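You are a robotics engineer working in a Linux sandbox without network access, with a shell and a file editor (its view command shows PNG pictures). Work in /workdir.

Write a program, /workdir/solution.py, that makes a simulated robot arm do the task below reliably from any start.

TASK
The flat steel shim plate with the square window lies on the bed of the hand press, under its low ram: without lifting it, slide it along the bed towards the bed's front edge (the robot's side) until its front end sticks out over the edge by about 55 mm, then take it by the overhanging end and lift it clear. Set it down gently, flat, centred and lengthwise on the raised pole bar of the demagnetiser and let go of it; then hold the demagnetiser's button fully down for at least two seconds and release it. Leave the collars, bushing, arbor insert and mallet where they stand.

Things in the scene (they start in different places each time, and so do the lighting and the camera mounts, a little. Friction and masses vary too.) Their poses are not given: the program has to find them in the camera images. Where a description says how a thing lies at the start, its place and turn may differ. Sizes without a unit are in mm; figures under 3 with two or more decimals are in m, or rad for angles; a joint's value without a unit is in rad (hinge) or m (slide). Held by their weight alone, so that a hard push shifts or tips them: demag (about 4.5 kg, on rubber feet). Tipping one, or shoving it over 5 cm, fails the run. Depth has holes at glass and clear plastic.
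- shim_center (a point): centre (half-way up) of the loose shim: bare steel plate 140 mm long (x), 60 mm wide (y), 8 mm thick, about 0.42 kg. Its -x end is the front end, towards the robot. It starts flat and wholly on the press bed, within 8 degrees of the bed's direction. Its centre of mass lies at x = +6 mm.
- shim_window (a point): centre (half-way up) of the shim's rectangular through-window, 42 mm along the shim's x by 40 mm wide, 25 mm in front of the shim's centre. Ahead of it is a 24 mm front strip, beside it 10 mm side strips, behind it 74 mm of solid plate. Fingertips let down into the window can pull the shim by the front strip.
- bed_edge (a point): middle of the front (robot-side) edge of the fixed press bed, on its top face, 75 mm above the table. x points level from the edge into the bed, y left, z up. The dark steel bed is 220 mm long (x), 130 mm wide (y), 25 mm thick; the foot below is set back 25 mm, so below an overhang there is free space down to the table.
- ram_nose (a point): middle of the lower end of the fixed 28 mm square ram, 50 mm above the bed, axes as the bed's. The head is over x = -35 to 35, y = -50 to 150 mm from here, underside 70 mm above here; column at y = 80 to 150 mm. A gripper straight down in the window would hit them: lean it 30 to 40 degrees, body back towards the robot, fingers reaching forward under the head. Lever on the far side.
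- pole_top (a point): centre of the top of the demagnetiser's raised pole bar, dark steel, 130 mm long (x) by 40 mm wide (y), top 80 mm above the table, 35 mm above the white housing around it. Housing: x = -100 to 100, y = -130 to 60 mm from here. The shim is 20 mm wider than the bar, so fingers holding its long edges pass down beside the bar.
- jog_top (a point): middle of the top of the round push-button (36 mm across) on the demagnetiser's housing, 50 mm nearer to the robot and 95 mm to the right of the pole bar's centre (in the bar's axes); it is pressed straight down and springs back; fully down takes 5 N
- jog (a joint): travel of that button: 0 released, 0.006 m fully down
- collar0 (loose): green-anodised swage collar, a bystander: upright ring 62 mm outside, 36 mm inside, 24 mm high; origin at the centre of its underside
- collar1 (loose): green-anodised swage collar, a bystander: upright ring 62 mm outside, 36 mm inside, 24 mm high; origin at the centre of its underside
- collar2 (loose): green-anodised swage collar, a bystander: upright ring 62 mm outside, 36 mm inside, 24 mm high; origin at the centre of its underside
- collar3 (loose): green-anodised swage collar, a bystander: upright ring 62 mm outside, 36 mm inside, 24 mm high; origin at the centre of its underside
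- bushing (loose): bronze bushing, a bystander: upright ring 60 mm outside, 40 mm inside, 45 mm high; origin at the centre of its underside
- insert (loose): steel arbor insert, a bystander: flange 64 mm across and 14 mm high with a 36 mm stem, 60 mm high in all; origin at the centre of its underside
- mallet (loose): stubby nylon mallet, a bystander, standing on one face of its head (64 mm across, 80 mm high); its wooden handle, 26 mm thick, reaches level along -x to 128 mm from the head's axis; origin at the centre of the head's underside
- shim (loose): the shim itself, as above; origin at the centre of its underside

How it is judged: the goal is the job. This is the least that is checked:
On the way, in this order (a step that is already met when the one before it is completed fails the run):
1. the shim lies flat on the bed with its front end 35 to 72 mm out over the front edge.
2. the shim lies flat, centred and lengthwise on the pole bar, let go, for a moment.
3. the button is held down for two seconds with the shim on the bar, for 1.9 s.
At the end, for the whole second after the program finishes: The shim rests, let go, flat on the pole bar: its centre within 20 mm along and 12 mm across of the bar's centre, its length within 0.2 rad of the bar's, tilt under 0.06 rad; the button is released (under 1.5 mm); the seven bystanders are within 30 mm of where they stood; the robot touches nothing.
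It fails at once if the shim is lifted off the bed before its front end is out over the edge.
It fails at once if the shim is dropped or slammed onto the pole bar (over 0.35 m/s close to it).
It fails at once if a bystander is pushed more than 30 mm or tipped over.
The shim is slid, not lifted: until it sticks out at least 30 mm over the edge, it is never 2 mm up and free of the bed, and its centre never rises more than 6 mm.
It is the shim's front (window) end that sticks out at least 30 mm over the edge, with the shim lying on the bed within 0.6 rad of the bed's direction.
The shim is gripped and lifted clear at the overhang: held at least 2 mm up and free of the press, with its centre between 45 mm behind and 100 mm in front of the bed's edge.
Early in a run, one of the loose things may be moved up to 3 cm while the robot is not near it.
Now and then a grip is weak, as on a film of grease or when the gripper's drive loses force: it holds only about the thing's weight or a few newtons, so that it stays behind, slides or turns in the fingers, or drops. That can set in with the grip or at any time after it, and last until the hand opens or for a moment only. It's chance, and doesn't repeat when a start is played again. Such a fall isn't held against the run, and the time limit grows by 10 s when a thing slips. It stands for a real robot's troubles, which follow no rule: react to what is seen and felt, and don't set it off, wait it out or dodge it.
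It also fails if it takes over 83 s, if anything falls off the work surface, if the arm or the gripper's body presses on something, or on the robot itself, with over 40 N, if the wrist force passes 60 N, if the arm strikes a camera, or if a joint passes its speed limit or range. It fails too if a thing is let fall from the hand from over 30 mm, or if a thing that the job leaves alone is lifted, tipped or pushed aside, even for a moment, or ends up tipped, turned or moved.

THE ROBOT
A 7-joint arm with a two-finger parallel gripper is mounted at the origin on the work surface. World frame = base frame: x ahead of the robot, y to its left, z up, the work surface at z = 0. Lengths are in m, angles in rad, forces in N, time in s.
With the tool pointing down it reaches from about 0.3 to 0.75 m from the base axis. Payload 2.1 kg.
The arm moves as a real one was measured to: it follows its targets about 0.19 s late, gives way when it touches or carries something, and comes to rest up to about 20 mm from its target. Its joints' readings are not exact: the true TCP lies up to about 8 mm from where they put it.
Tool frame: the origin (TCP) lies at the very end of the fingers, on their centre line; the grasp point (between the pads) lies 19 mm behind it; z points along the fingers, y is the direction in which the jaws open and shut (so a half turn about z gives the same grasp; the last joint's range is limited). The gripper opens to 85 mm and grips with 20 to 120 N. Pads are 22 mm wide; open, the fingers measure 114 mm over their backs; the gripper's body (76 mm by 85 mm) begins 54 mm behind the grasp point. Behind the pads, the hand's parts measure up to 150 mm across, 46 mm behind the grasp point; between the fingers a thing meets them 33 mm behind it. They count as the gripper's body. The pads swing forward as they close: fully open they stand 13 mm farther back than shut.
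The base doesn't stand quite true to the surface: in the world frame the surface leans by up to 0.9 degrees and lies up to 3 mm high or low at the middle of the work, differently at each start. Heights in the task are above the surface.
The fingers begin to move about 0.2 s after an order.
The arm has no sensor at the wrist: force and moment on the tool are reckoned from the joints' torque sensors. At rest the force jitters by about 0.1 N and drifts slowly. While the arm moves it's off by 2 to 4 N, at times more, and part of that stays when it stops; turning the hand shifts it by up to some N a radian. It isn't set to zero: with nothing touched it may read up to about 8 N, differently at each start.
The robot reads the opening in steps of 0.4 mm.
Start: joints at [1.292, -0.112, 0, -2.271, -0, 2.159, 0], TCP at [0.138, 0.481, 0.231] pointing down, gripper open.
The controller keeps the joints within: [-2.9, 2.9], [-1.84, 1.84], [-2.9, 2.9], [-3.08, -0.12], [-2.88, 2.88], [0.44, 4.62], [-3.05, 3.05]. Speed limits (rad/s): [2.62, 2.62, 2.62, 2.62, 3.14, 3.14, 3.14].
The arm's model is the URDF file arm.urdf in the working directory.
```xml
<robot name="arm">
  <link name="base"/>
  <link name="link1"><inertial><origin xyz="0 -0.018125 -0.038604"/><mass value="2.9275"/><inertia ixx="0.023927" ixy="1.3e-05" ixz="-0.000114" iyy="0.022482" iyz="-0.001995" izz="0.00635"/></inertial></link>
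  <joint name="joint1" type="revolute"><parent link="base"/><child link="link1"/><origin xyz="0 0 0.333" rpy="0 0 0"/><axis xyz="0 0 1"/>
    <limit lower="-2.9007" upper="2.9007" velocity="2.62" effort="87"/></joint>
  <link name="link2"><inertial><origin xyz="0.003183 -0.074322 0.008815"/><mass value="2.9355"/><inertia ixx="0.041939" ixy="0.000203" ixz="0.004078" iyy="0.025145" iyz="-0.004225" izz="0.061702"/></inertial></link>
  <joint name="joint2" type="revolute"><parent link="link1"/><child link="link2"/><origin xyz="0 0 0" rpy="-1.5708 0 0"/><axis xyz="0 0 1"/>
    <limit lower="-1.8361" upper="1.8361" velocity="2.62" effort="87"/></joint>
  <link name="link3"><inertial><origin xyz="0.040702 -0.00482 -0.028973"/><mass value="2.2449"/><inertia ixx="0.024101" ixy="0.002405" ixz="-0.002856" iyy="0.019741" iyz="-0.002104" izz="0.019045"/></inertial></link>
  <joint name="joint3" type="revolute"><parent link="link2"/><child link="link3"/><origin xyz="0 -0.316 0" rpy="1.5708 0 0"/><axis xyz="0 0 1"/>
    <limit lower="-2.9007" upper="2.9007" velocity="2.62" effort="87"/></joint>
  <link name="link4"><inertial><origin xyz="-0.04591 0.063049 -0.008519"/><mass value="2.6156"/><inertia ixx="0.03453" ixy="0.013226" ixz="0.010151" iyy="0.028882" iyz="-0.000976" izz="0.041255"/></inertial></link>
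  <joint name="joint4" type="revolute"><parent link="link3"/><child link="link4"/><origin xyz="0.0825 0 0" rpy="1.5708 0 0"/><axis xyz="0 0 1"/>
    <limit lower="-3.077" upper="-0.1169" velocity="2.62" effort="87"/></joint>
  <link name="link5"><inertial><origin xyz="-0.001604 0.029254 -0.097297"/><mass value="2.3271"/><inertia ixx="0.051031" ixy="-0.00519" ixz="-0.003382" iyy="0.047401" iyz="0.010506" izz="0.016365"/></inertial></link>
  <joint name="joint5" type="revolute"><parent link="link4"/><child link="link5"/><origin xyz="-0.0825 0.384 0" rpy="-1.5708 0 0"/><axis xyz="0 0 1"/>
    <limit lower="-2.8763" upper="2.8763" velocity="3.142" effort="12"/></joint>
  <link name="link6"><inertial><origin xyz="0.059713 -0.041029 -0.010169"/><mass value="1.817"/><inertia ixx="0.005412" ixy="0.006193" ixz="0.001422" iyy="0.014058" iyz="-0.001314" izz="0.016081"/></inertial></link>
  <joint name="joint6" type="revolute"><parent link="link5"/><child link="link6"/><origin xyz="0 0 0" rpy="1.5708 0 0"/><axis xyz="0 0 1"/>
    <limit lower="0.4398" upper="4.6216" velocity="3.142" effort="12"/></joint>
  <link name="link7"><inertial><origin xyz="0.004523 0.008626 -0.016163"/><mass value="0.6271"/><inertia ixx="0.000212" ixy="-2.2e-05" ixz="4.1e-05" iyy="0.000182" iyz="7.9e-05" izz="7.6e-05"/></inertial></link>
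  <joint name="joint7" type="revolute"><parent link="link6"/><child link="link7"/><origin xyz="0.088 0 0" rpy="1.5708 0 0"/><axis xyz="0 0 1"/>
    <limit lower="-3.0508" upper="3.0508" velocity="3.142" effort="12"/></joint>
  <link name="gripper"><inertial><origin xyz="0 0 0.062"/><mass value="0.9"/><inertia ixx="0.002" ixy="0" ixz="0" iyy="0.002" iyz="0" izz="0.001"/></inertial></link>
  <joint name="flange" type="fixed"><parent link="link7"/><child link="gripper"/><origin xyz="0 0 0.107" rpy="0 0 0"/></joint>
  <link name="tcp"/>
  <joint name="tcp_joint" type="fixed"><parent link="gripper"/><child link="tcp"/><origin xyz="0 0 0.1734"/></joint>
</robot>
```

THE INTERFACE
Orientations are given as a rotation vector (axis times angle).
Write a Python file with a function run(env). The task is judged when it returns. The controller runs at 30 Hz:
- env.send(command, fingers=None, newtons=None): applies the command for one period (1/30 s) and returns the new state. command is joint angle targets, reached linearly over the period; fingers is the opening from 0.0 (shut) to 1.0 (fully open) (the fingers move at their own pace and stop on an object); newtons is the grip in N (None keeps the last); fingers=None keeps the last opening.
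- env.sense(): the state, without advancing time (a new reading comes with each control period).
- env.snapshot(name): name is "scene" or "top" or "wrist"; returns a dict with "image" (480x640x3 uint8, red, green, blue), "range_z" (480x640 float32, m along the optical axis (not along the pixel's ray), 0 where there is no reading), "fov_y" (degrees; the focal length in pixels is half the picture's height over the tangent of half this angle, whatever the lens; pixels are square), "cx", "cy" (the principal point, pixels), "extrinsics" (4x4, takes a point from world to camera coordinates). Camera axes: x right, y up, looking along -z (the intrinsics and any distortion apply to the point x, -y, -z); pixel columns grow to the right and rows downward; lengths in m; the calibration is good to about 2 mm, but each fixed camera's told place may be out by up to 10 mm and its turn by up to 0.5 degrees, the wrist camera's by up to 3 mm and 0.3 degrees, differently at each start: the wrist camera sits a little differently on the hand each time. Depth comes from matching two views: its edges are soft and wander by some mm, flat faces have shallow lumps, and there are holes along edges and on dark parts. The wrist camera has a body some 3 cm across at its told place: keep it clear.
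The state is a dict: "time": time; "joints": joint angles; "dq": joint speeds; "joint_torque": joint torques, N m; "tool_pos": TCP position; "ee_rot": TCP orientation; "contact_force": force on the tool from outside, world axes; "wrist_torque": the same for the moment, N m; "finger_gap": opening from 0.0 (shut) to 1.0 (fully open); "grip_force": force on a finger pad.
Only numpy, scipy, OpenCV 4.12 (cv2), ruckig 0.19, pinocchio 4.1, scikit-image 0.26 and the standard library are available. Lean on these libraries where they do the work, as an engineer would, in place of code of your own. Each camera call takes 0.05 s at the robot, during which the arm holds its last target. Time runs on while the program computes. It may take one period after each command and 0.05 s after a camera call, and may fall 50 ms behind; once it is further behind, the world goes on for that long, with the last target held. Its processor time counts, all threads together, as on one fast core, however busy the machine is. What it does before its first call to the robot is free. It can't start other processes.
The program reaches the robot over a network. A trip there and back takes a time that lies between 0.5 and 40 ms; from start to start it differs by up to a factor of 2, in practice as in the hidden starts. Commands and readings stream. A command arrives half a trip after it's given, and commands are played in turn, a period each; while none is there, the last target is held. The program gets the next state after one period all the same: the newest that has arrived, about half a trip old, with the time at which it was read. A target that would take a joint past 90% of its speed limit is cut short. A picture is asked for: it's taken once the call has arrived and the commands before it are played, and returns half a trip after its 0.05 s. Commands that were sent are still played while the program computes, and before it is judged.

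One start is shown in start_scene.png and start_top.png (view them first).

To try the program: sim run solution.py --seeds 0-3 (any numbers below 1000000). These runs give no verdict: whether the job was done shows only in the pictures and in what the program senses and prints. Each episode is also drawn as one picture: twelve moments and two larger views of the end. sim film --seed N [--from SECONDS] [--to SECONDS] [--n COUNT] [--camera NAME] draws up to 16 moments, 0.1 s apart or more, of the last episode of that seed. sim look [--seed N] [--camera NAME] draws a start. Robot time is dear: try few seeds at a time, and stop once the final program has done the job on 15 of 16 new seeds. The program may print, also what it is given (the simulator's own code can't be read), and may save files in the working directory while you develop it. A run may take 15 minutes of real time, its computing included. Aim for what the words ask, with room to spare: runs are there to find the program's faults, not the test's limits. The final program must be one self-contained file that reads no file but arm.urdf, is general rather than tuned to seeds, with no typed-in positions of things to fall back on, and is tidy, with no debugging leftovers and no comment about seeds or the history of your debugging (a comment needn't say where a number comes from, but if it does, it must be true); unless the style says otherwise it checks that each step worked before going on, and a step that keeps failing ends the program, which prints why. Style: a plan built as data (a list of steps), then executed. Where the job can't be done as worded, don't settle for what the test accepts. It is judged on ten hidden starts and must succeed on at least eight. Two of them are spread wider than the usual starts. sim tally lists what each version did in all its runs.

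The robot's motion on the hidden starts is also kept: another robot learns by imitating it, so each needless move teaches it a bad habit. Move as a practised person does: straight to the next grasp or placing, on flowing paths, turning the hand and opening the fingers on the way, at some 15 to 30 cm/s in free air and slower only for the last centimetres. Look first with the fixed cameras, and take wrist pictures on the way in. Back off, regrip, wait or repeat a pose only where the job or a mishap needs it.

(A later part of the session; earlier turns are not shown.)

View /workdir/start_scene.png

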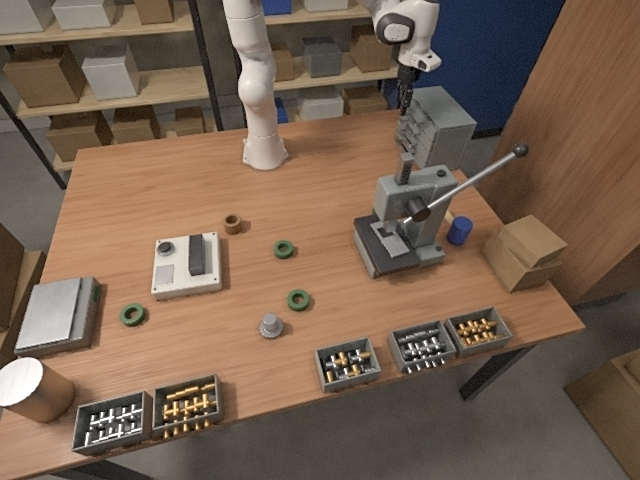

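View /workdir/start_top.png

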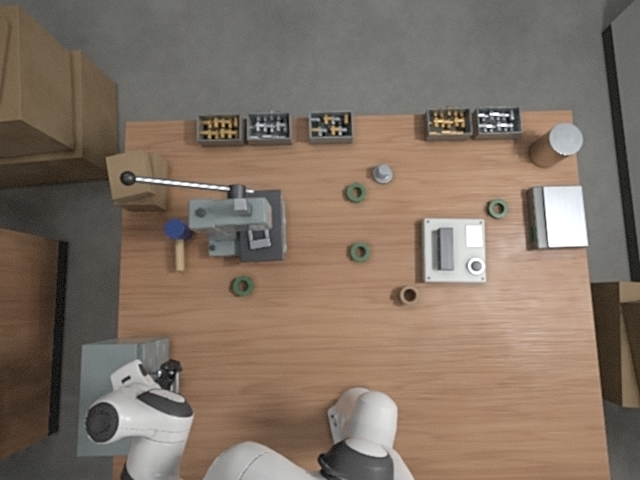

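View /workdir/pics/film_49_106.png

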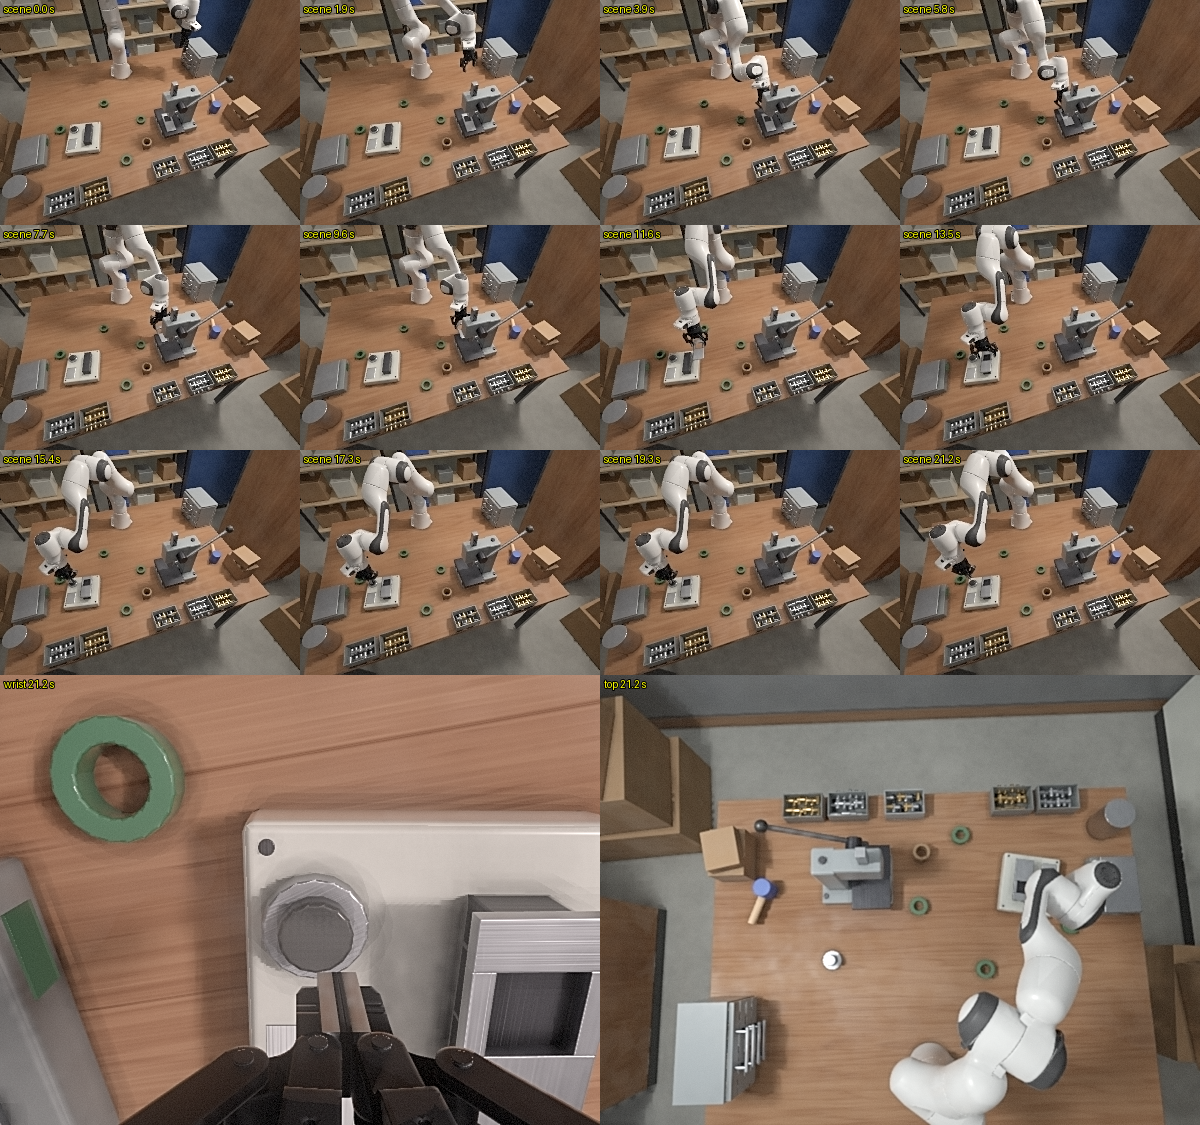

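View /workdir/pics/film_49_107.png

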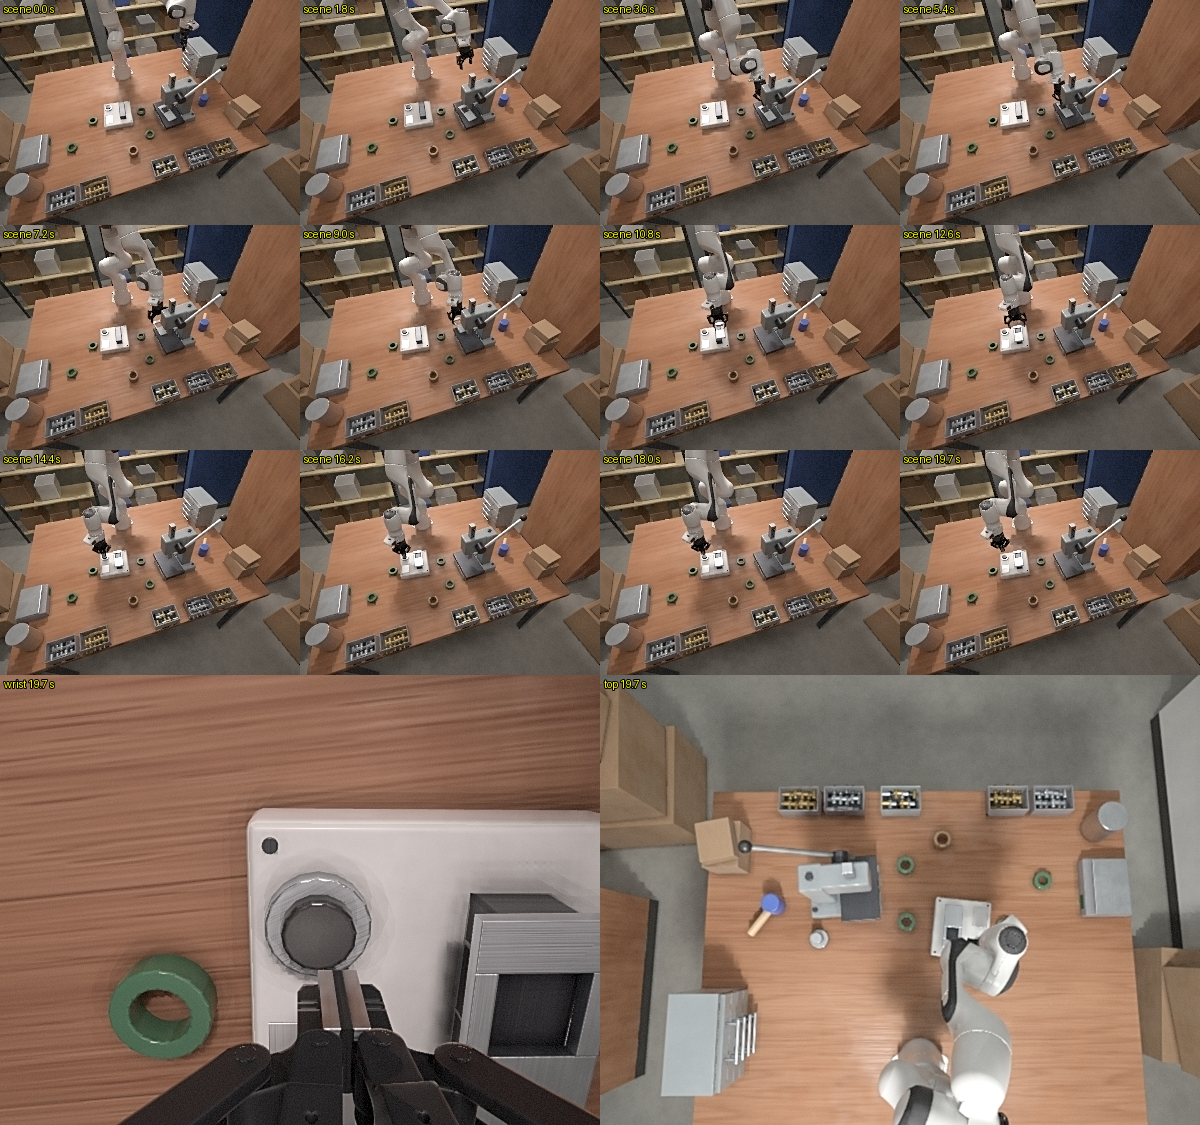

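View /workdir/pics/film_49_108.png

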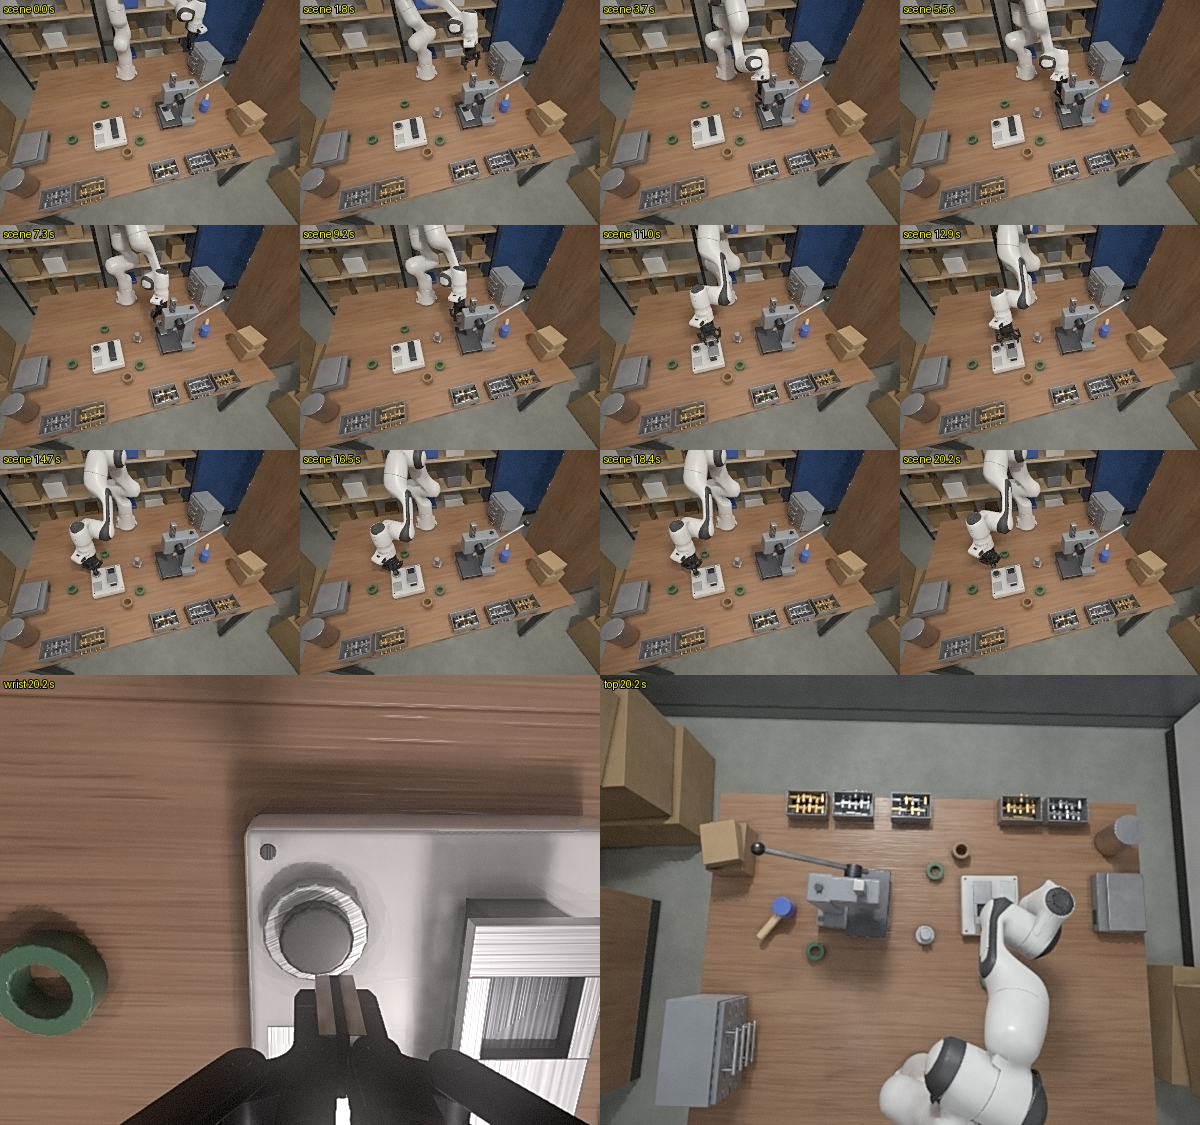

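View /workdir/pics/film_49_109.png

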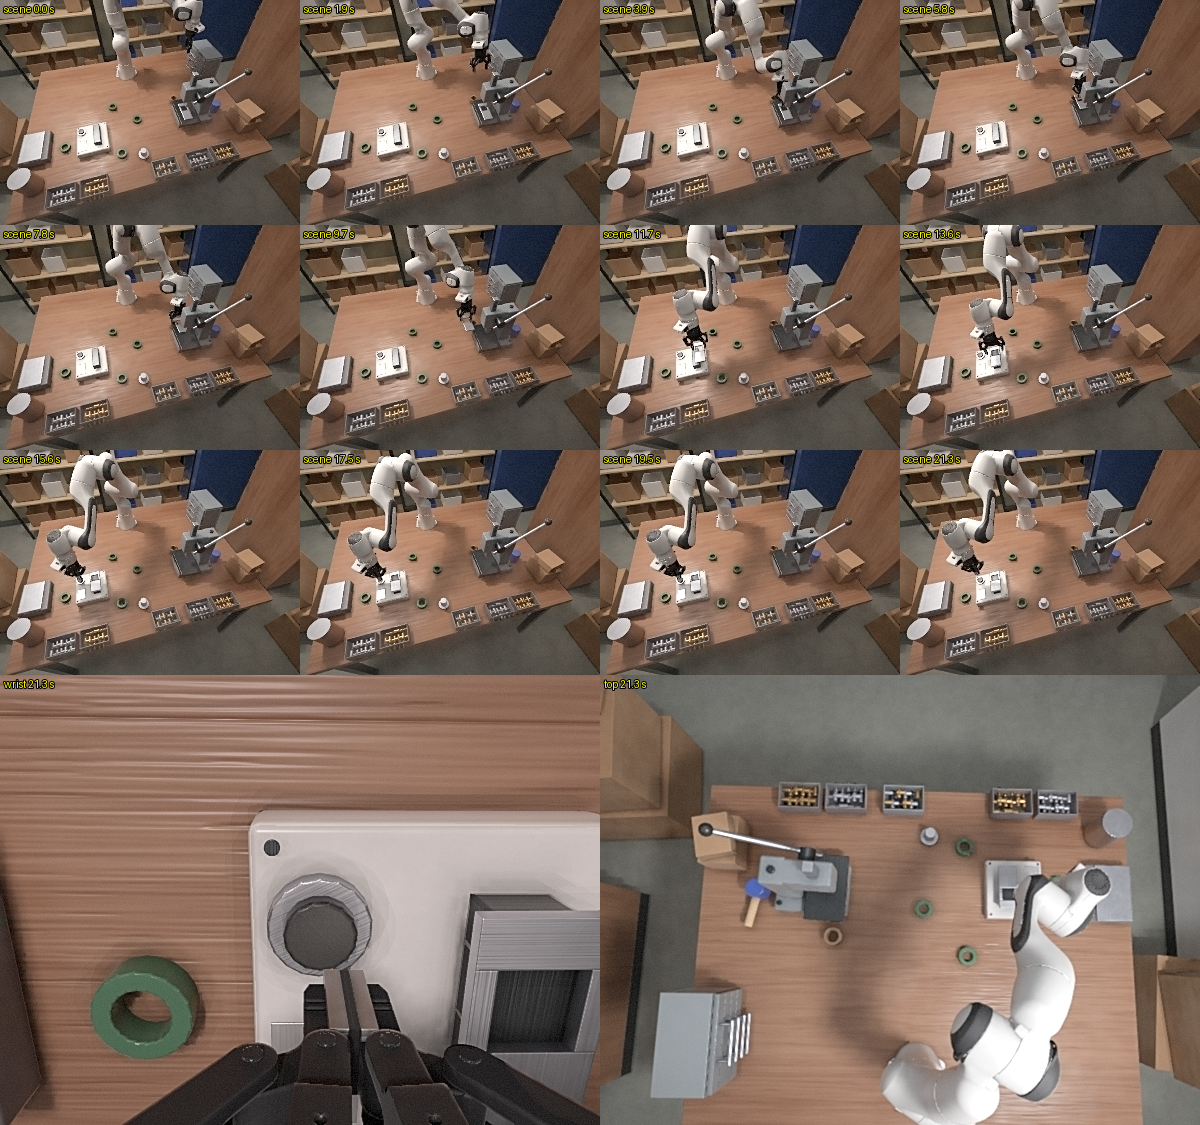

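```bash
cd /workdir && sim run solution.py --seeds 110-115 2>&1 | tail -50
```

```text
seed 110: ran (20.08 s, 0.17 s of it while the program computed)
  peaks (forces smoothed over 0.04 s; joint_speed as a share of its limit): {'wrist_N': 13.09, 'joint_speed': 0.4}
  printed:
    Done after 18.7 s.
seed 111: ran (21.6 s, 0.15 s of it while the program computed)
  peaks (forces smoothed over 0.04 s; joint_speed as a share of its limit): {'wrist_N': 14.53, 'joint_speed': 0.57}
  printed:
    Done after 20.2 s.
seed 112: ran (20.09 s, 0.17 s of it while the program computed)
  peaks (forces smoothed over 0.04 s; joint_speed as a share of its limit): {'wrist_N': 13.3, 'joint_speed': 0.41}
  printed:
    Done after 18.7 s.
seed 113: ran (20.1 s, 0.17 s of it while the program computed)
  peaks (forces smoothed over 0.04 s; joint_speed as a share of its limit): {'wrist_N': 13.42, 'joint_speed': 0.61}
  printed:
    Done after 18.7 s.
seed 114: ran (20.92 s, 0.16 s of it while the program computed)
  peaks (forces smoothed over 0.04 s; joint_speed as a share of its limit): {'wrist_N': 13.09, 'joint_speed': 0.62}
  printed:
    Done after 19.5 s.
seed 115: ran (20.61 s, 0.12 s of it while the program computed)
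  peaks (forces smoothed over 0.04 s; joint_speed as a share of its limit): {'wrist_N': 12.52, 'joint_speed': 0.64}
  printed:
    Done after 19.2 s.
seed 110 drawn, picture: /workdir/pics/film_55_110.png
seed 111 drawn, picture: /workdir/pics/film_55_111.png
seed 112 drawn, picture: /workdir/pics/film_55_112.png
seed 113 drawn, picture: /workdir/pics/film_55_113.png
seed 114 drawn, picture: /workdir/pics/film_55_114.png
seed 115 drawn, picture: /workdir/pics/film_55_115.png
6 run
```

View /workdir/pics/film_55_110.png

View /workdir/pics/film_55_111.png

View /workdir/pics/film_55_112.png

View /workdir/pics/film_55_113.png

View /workdir/pics/film_55_114.png

View /workdir/pics/film_55_115.png

```bash
cd /workdir && sim tally 2>&1 | tail -70; md5sum solution.py
```

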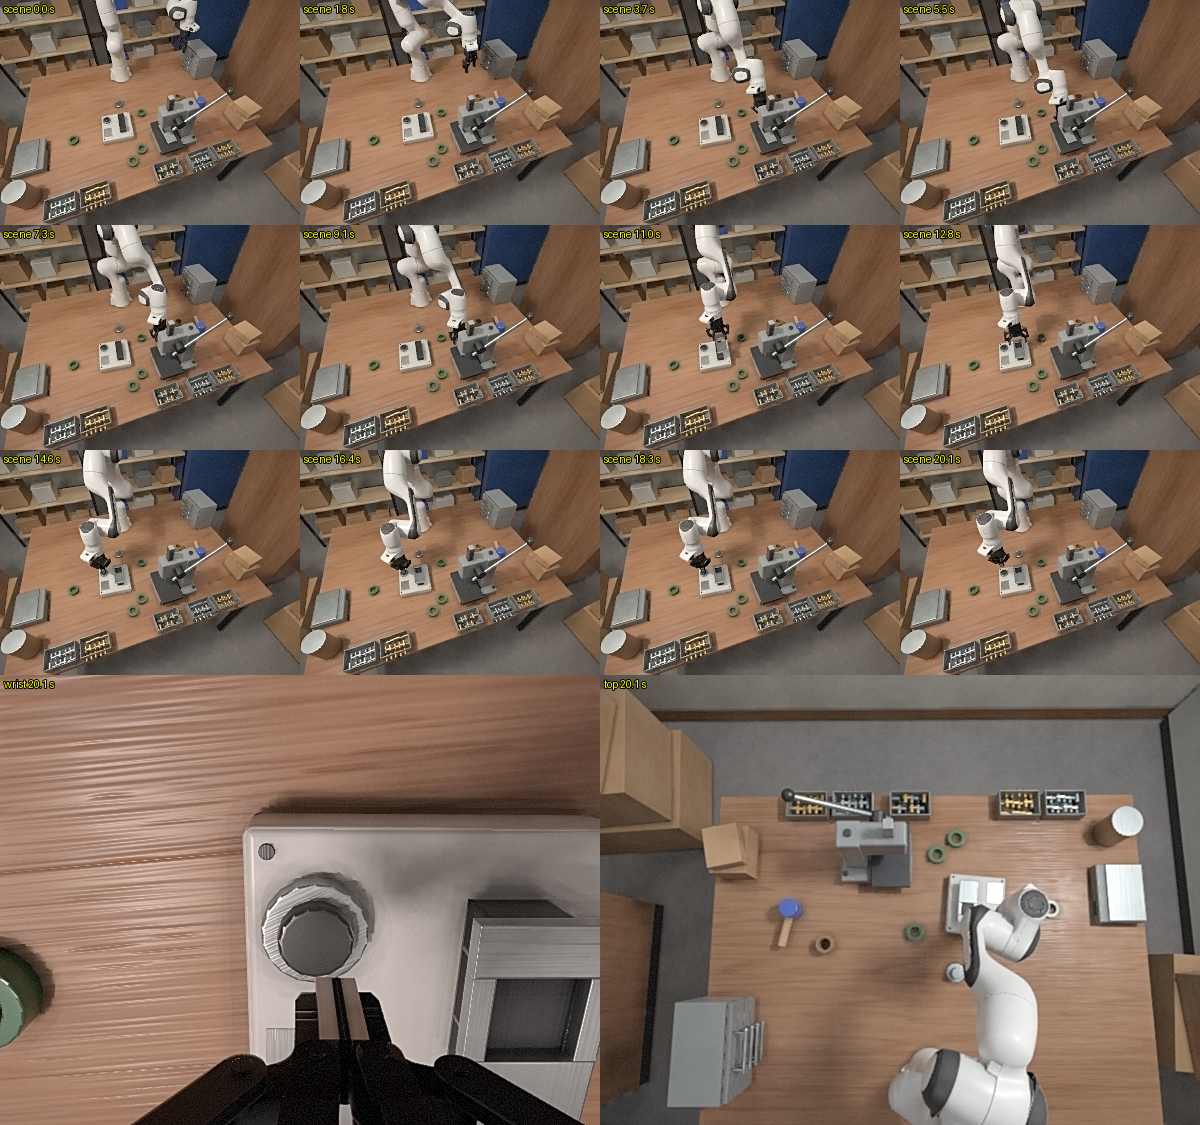

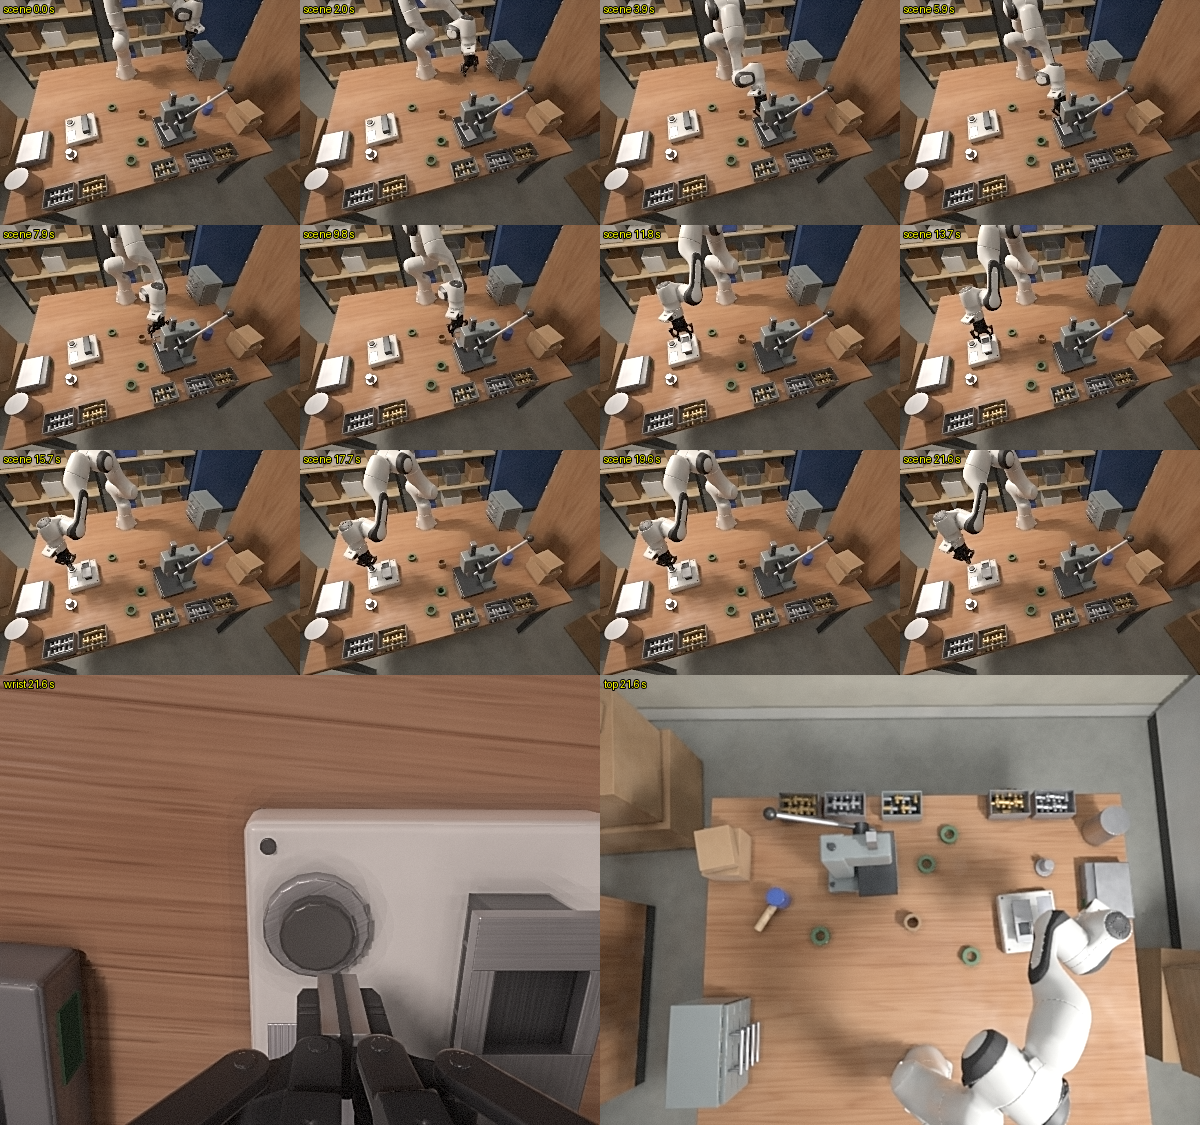

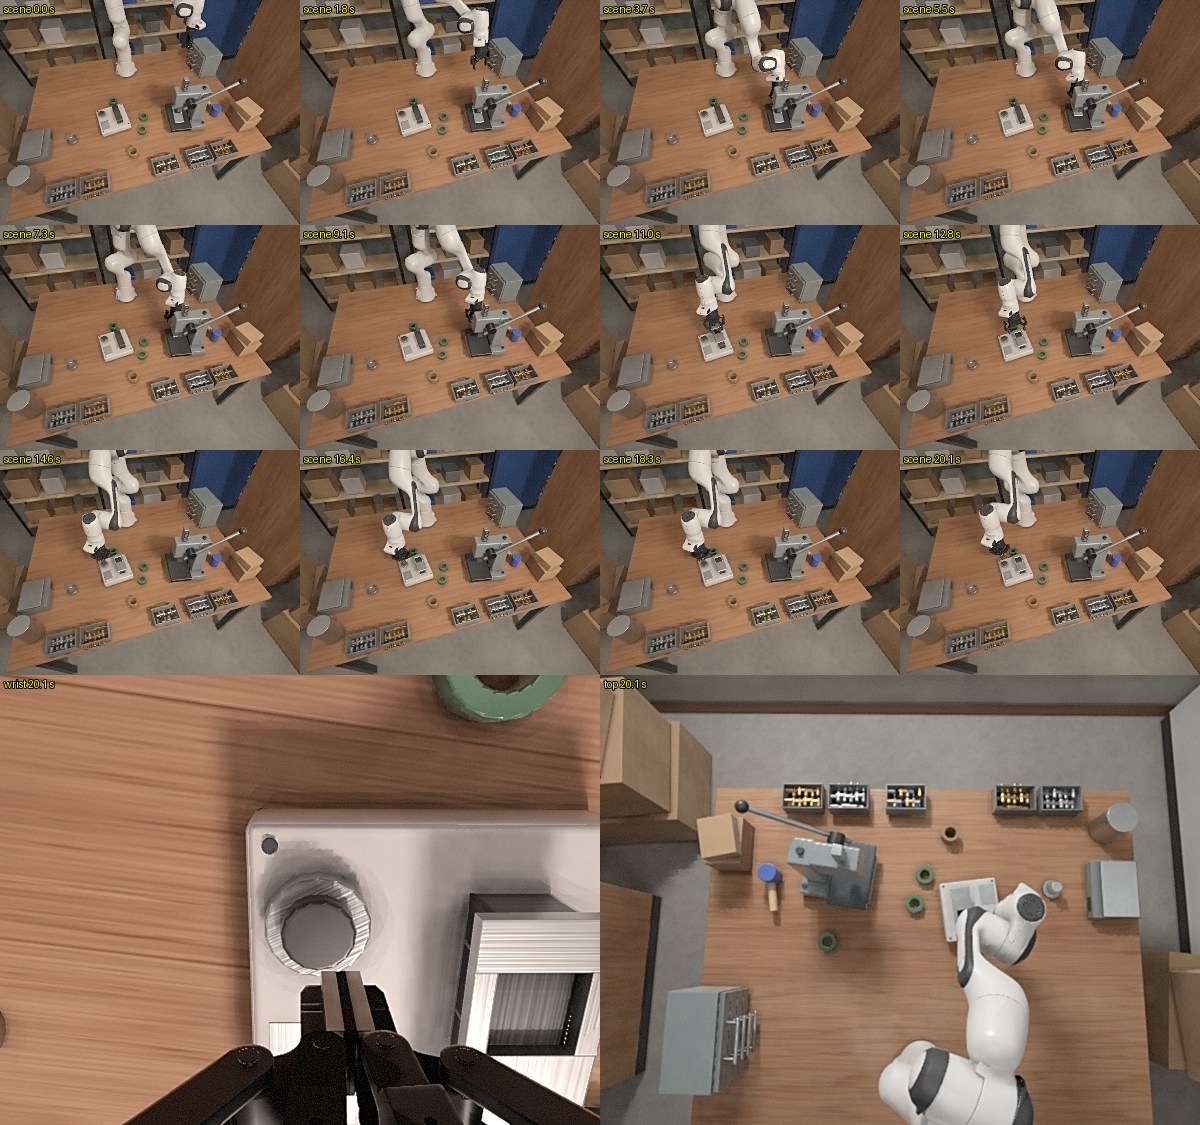

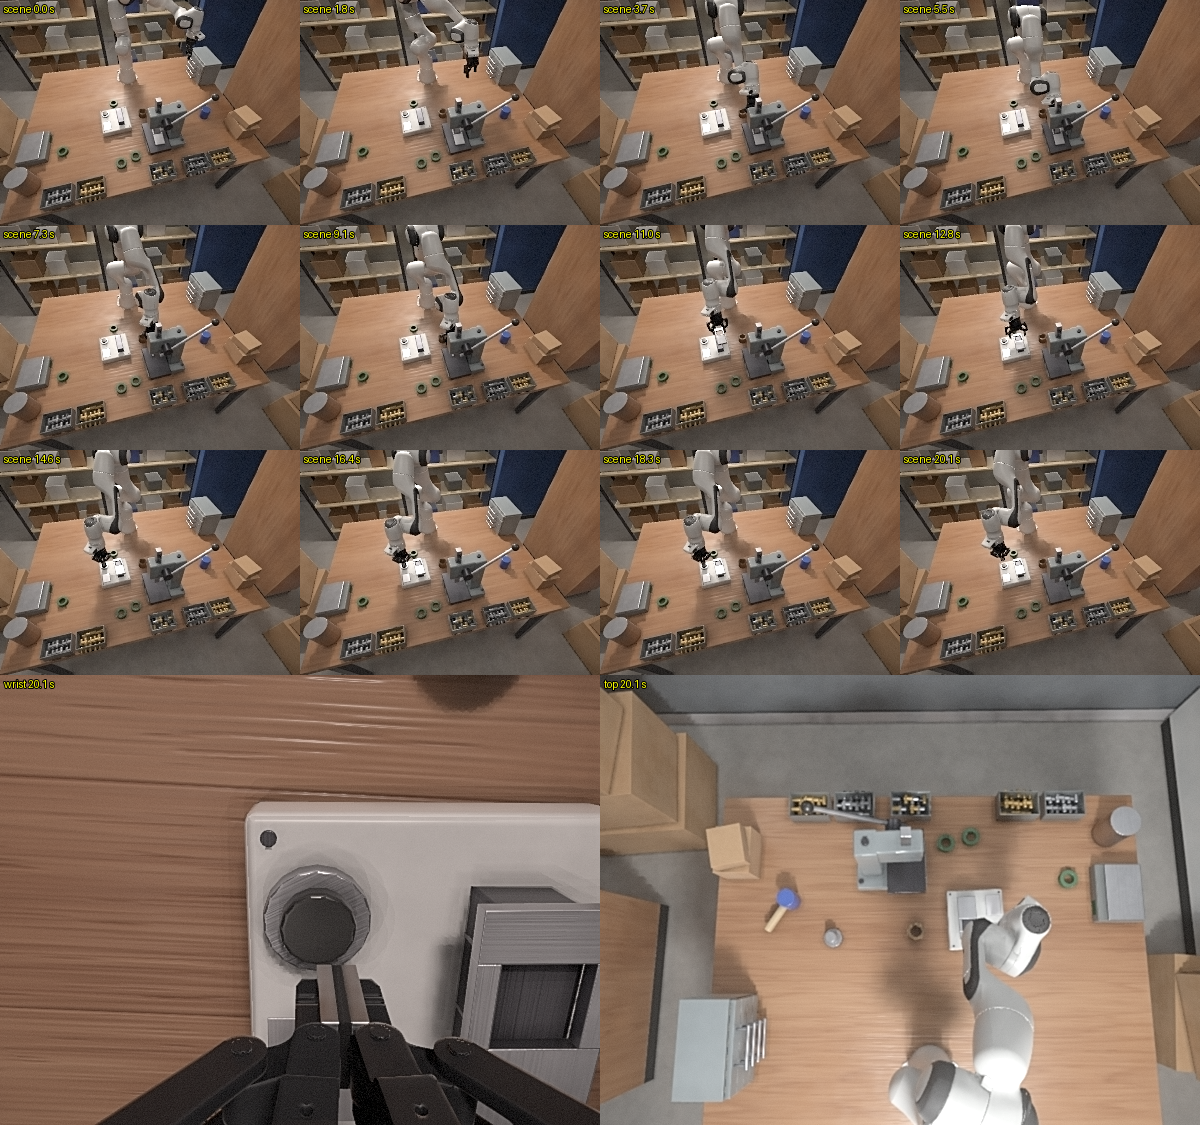

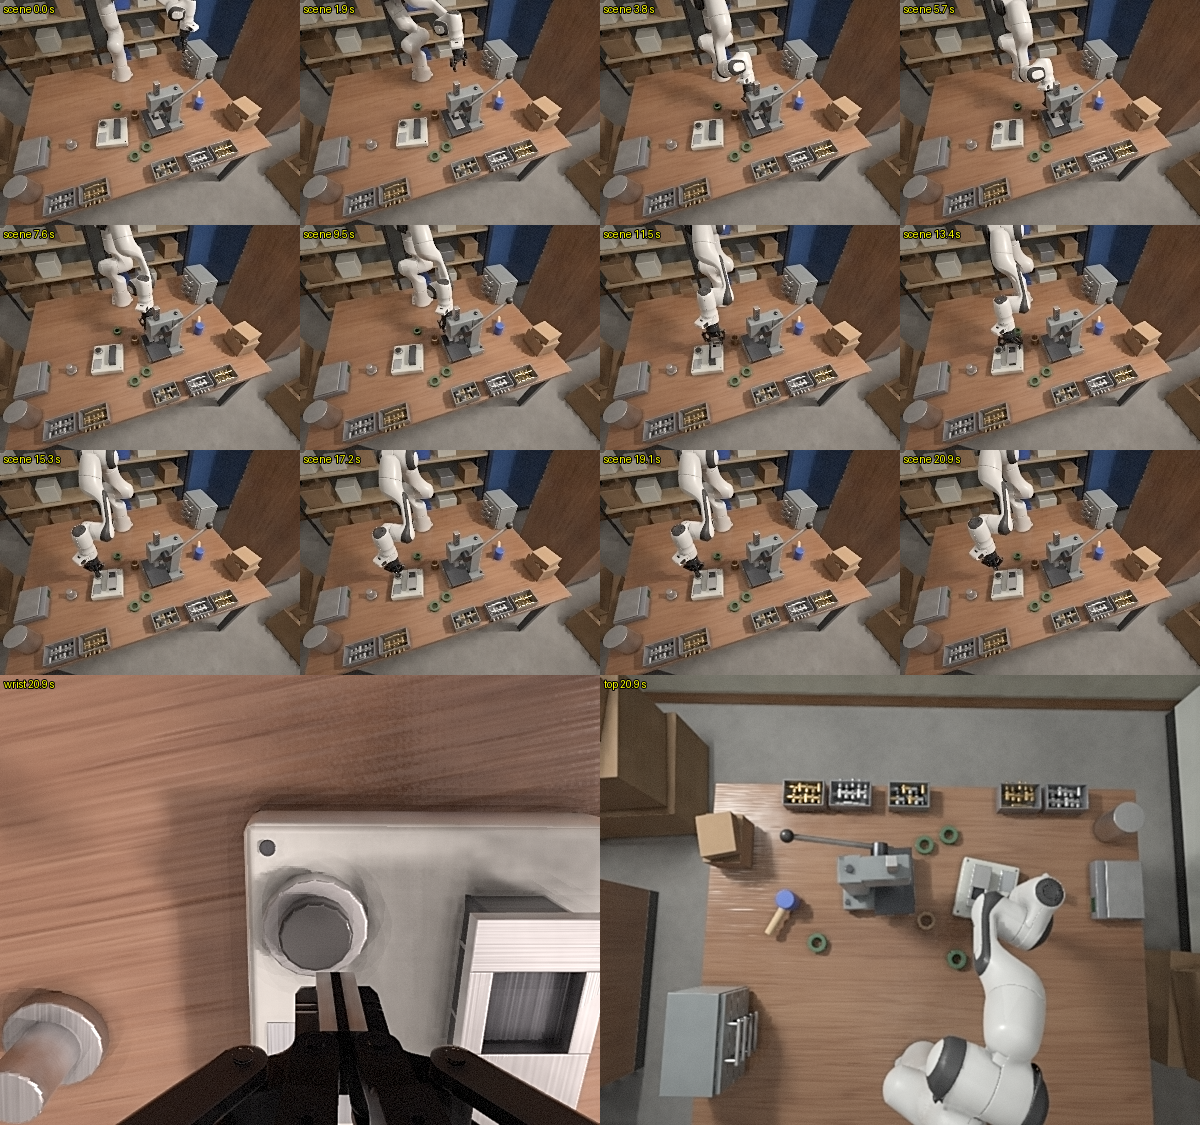

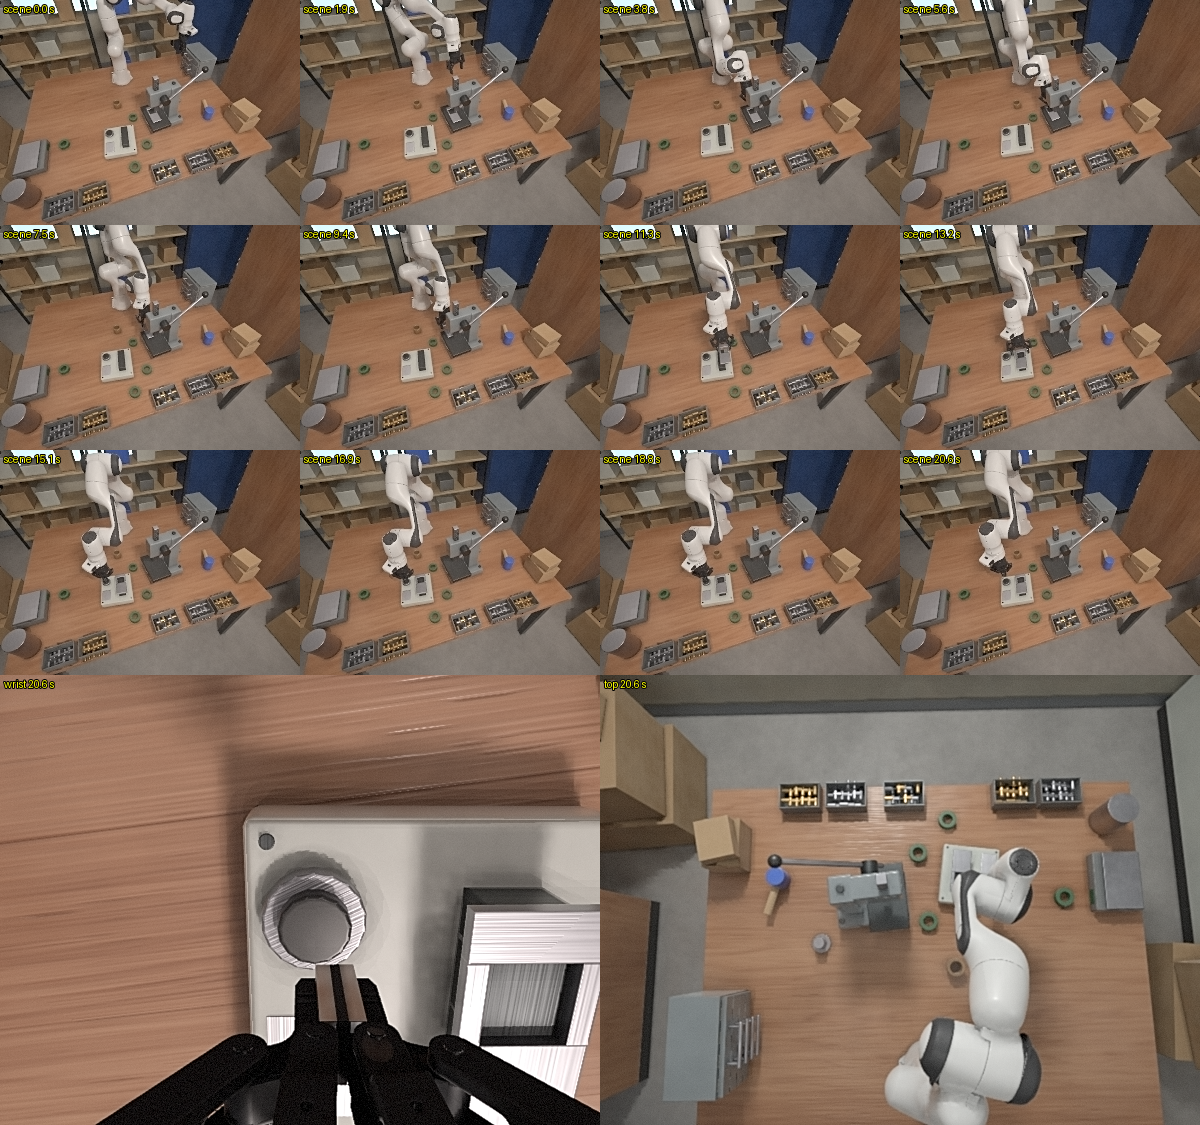

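```text
versions 1-18: 27 runs
version 19, f_13_carry_0.0.py: 1 runs, on seeds 13; peak wrist force 15 N, highest fall 16 mm, largest shift of a thing to be left alone 2 mm
version 20, f_14_carry_0.7.py: 1 runs, on seeds 14; peak wrist force 14 N, highest fall 2 mm, largest shift of a thing to be left alone 0 mm
version 21, f_12_carry_1.2.py: 1 runs, on seeds 12; peak wrist force 22 N, highest fall 27 mm, largest shift of a thing to be left alone 0 mm
version 22, fa.py: 1 runs, on seeds 15; peak wrist force 13 N, highest fall 0 mm, largest shift of a thing to be left alone 0 mm
version 23, fb.py: 1 runs, on seeds 16; peak wrist force 14 N, highest fall 0 mm, largest shift of a thing to be left alone 0 mm
version 24, fc.py: 1 runs, on seeds 17; peak wrist force 13 N, highest fall 16 mm, largest shift of a thing to be left alone 3 mm
version 25, dev.py: 1 runs, on seeds 6; peak wrist force 13 N, highest fall 0 mm, largest shift of a thing to be left alone 0 mm
version 26, f_19_carry_1.25.py: 1 runs, on seeds 19; peak wrist force 15 N, highest fall 33 mm, largest shift of a thing to be left alone 10 mm
version 27, fb.py: 1 runs, on seeds 18; peak wrist force 13 N, highest fall 0 mm, largest shift of a thing to be left alone 0 mm
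version 28, fa.py: 1 runs, on seeds 6; peak wrist force 13 N, highest fall 0 mm, largest shift of a thing to be left alone 0 mm
version 29, fa.py: 2 runs, on seeds 6-7; peak wrist force 14 N, highest fall 0 mm, largest shift of a thing to be left alone 0 mm
version 30, solution.py as it stands: 16 runs, on seeds 100-115; peak wrist force 15 N, highest fall 0 mm, largest shift of a thing to be left alone 0 mm
1557f325199b8123a3698860dea62054  solution.py
```

```bash
cd /workdir && sim tally --help 2>&1 | head -20; sim tally --all 2>&1 | head -40; grep -n -i -E "seed|debug|pickle|open\(|savez|imwrite" solution.py; python -c "import ast;ast.parse(open('solution.py').read());print('parses')"
```

```text
usage: sim tally [-h] [program]

positional arguments:
  program

options:
  -h, --help  show this help message and exit
usage: sim [-h] {run,look,film,tally} ...
sim: error: unrecognized arguments: --all
parses
```

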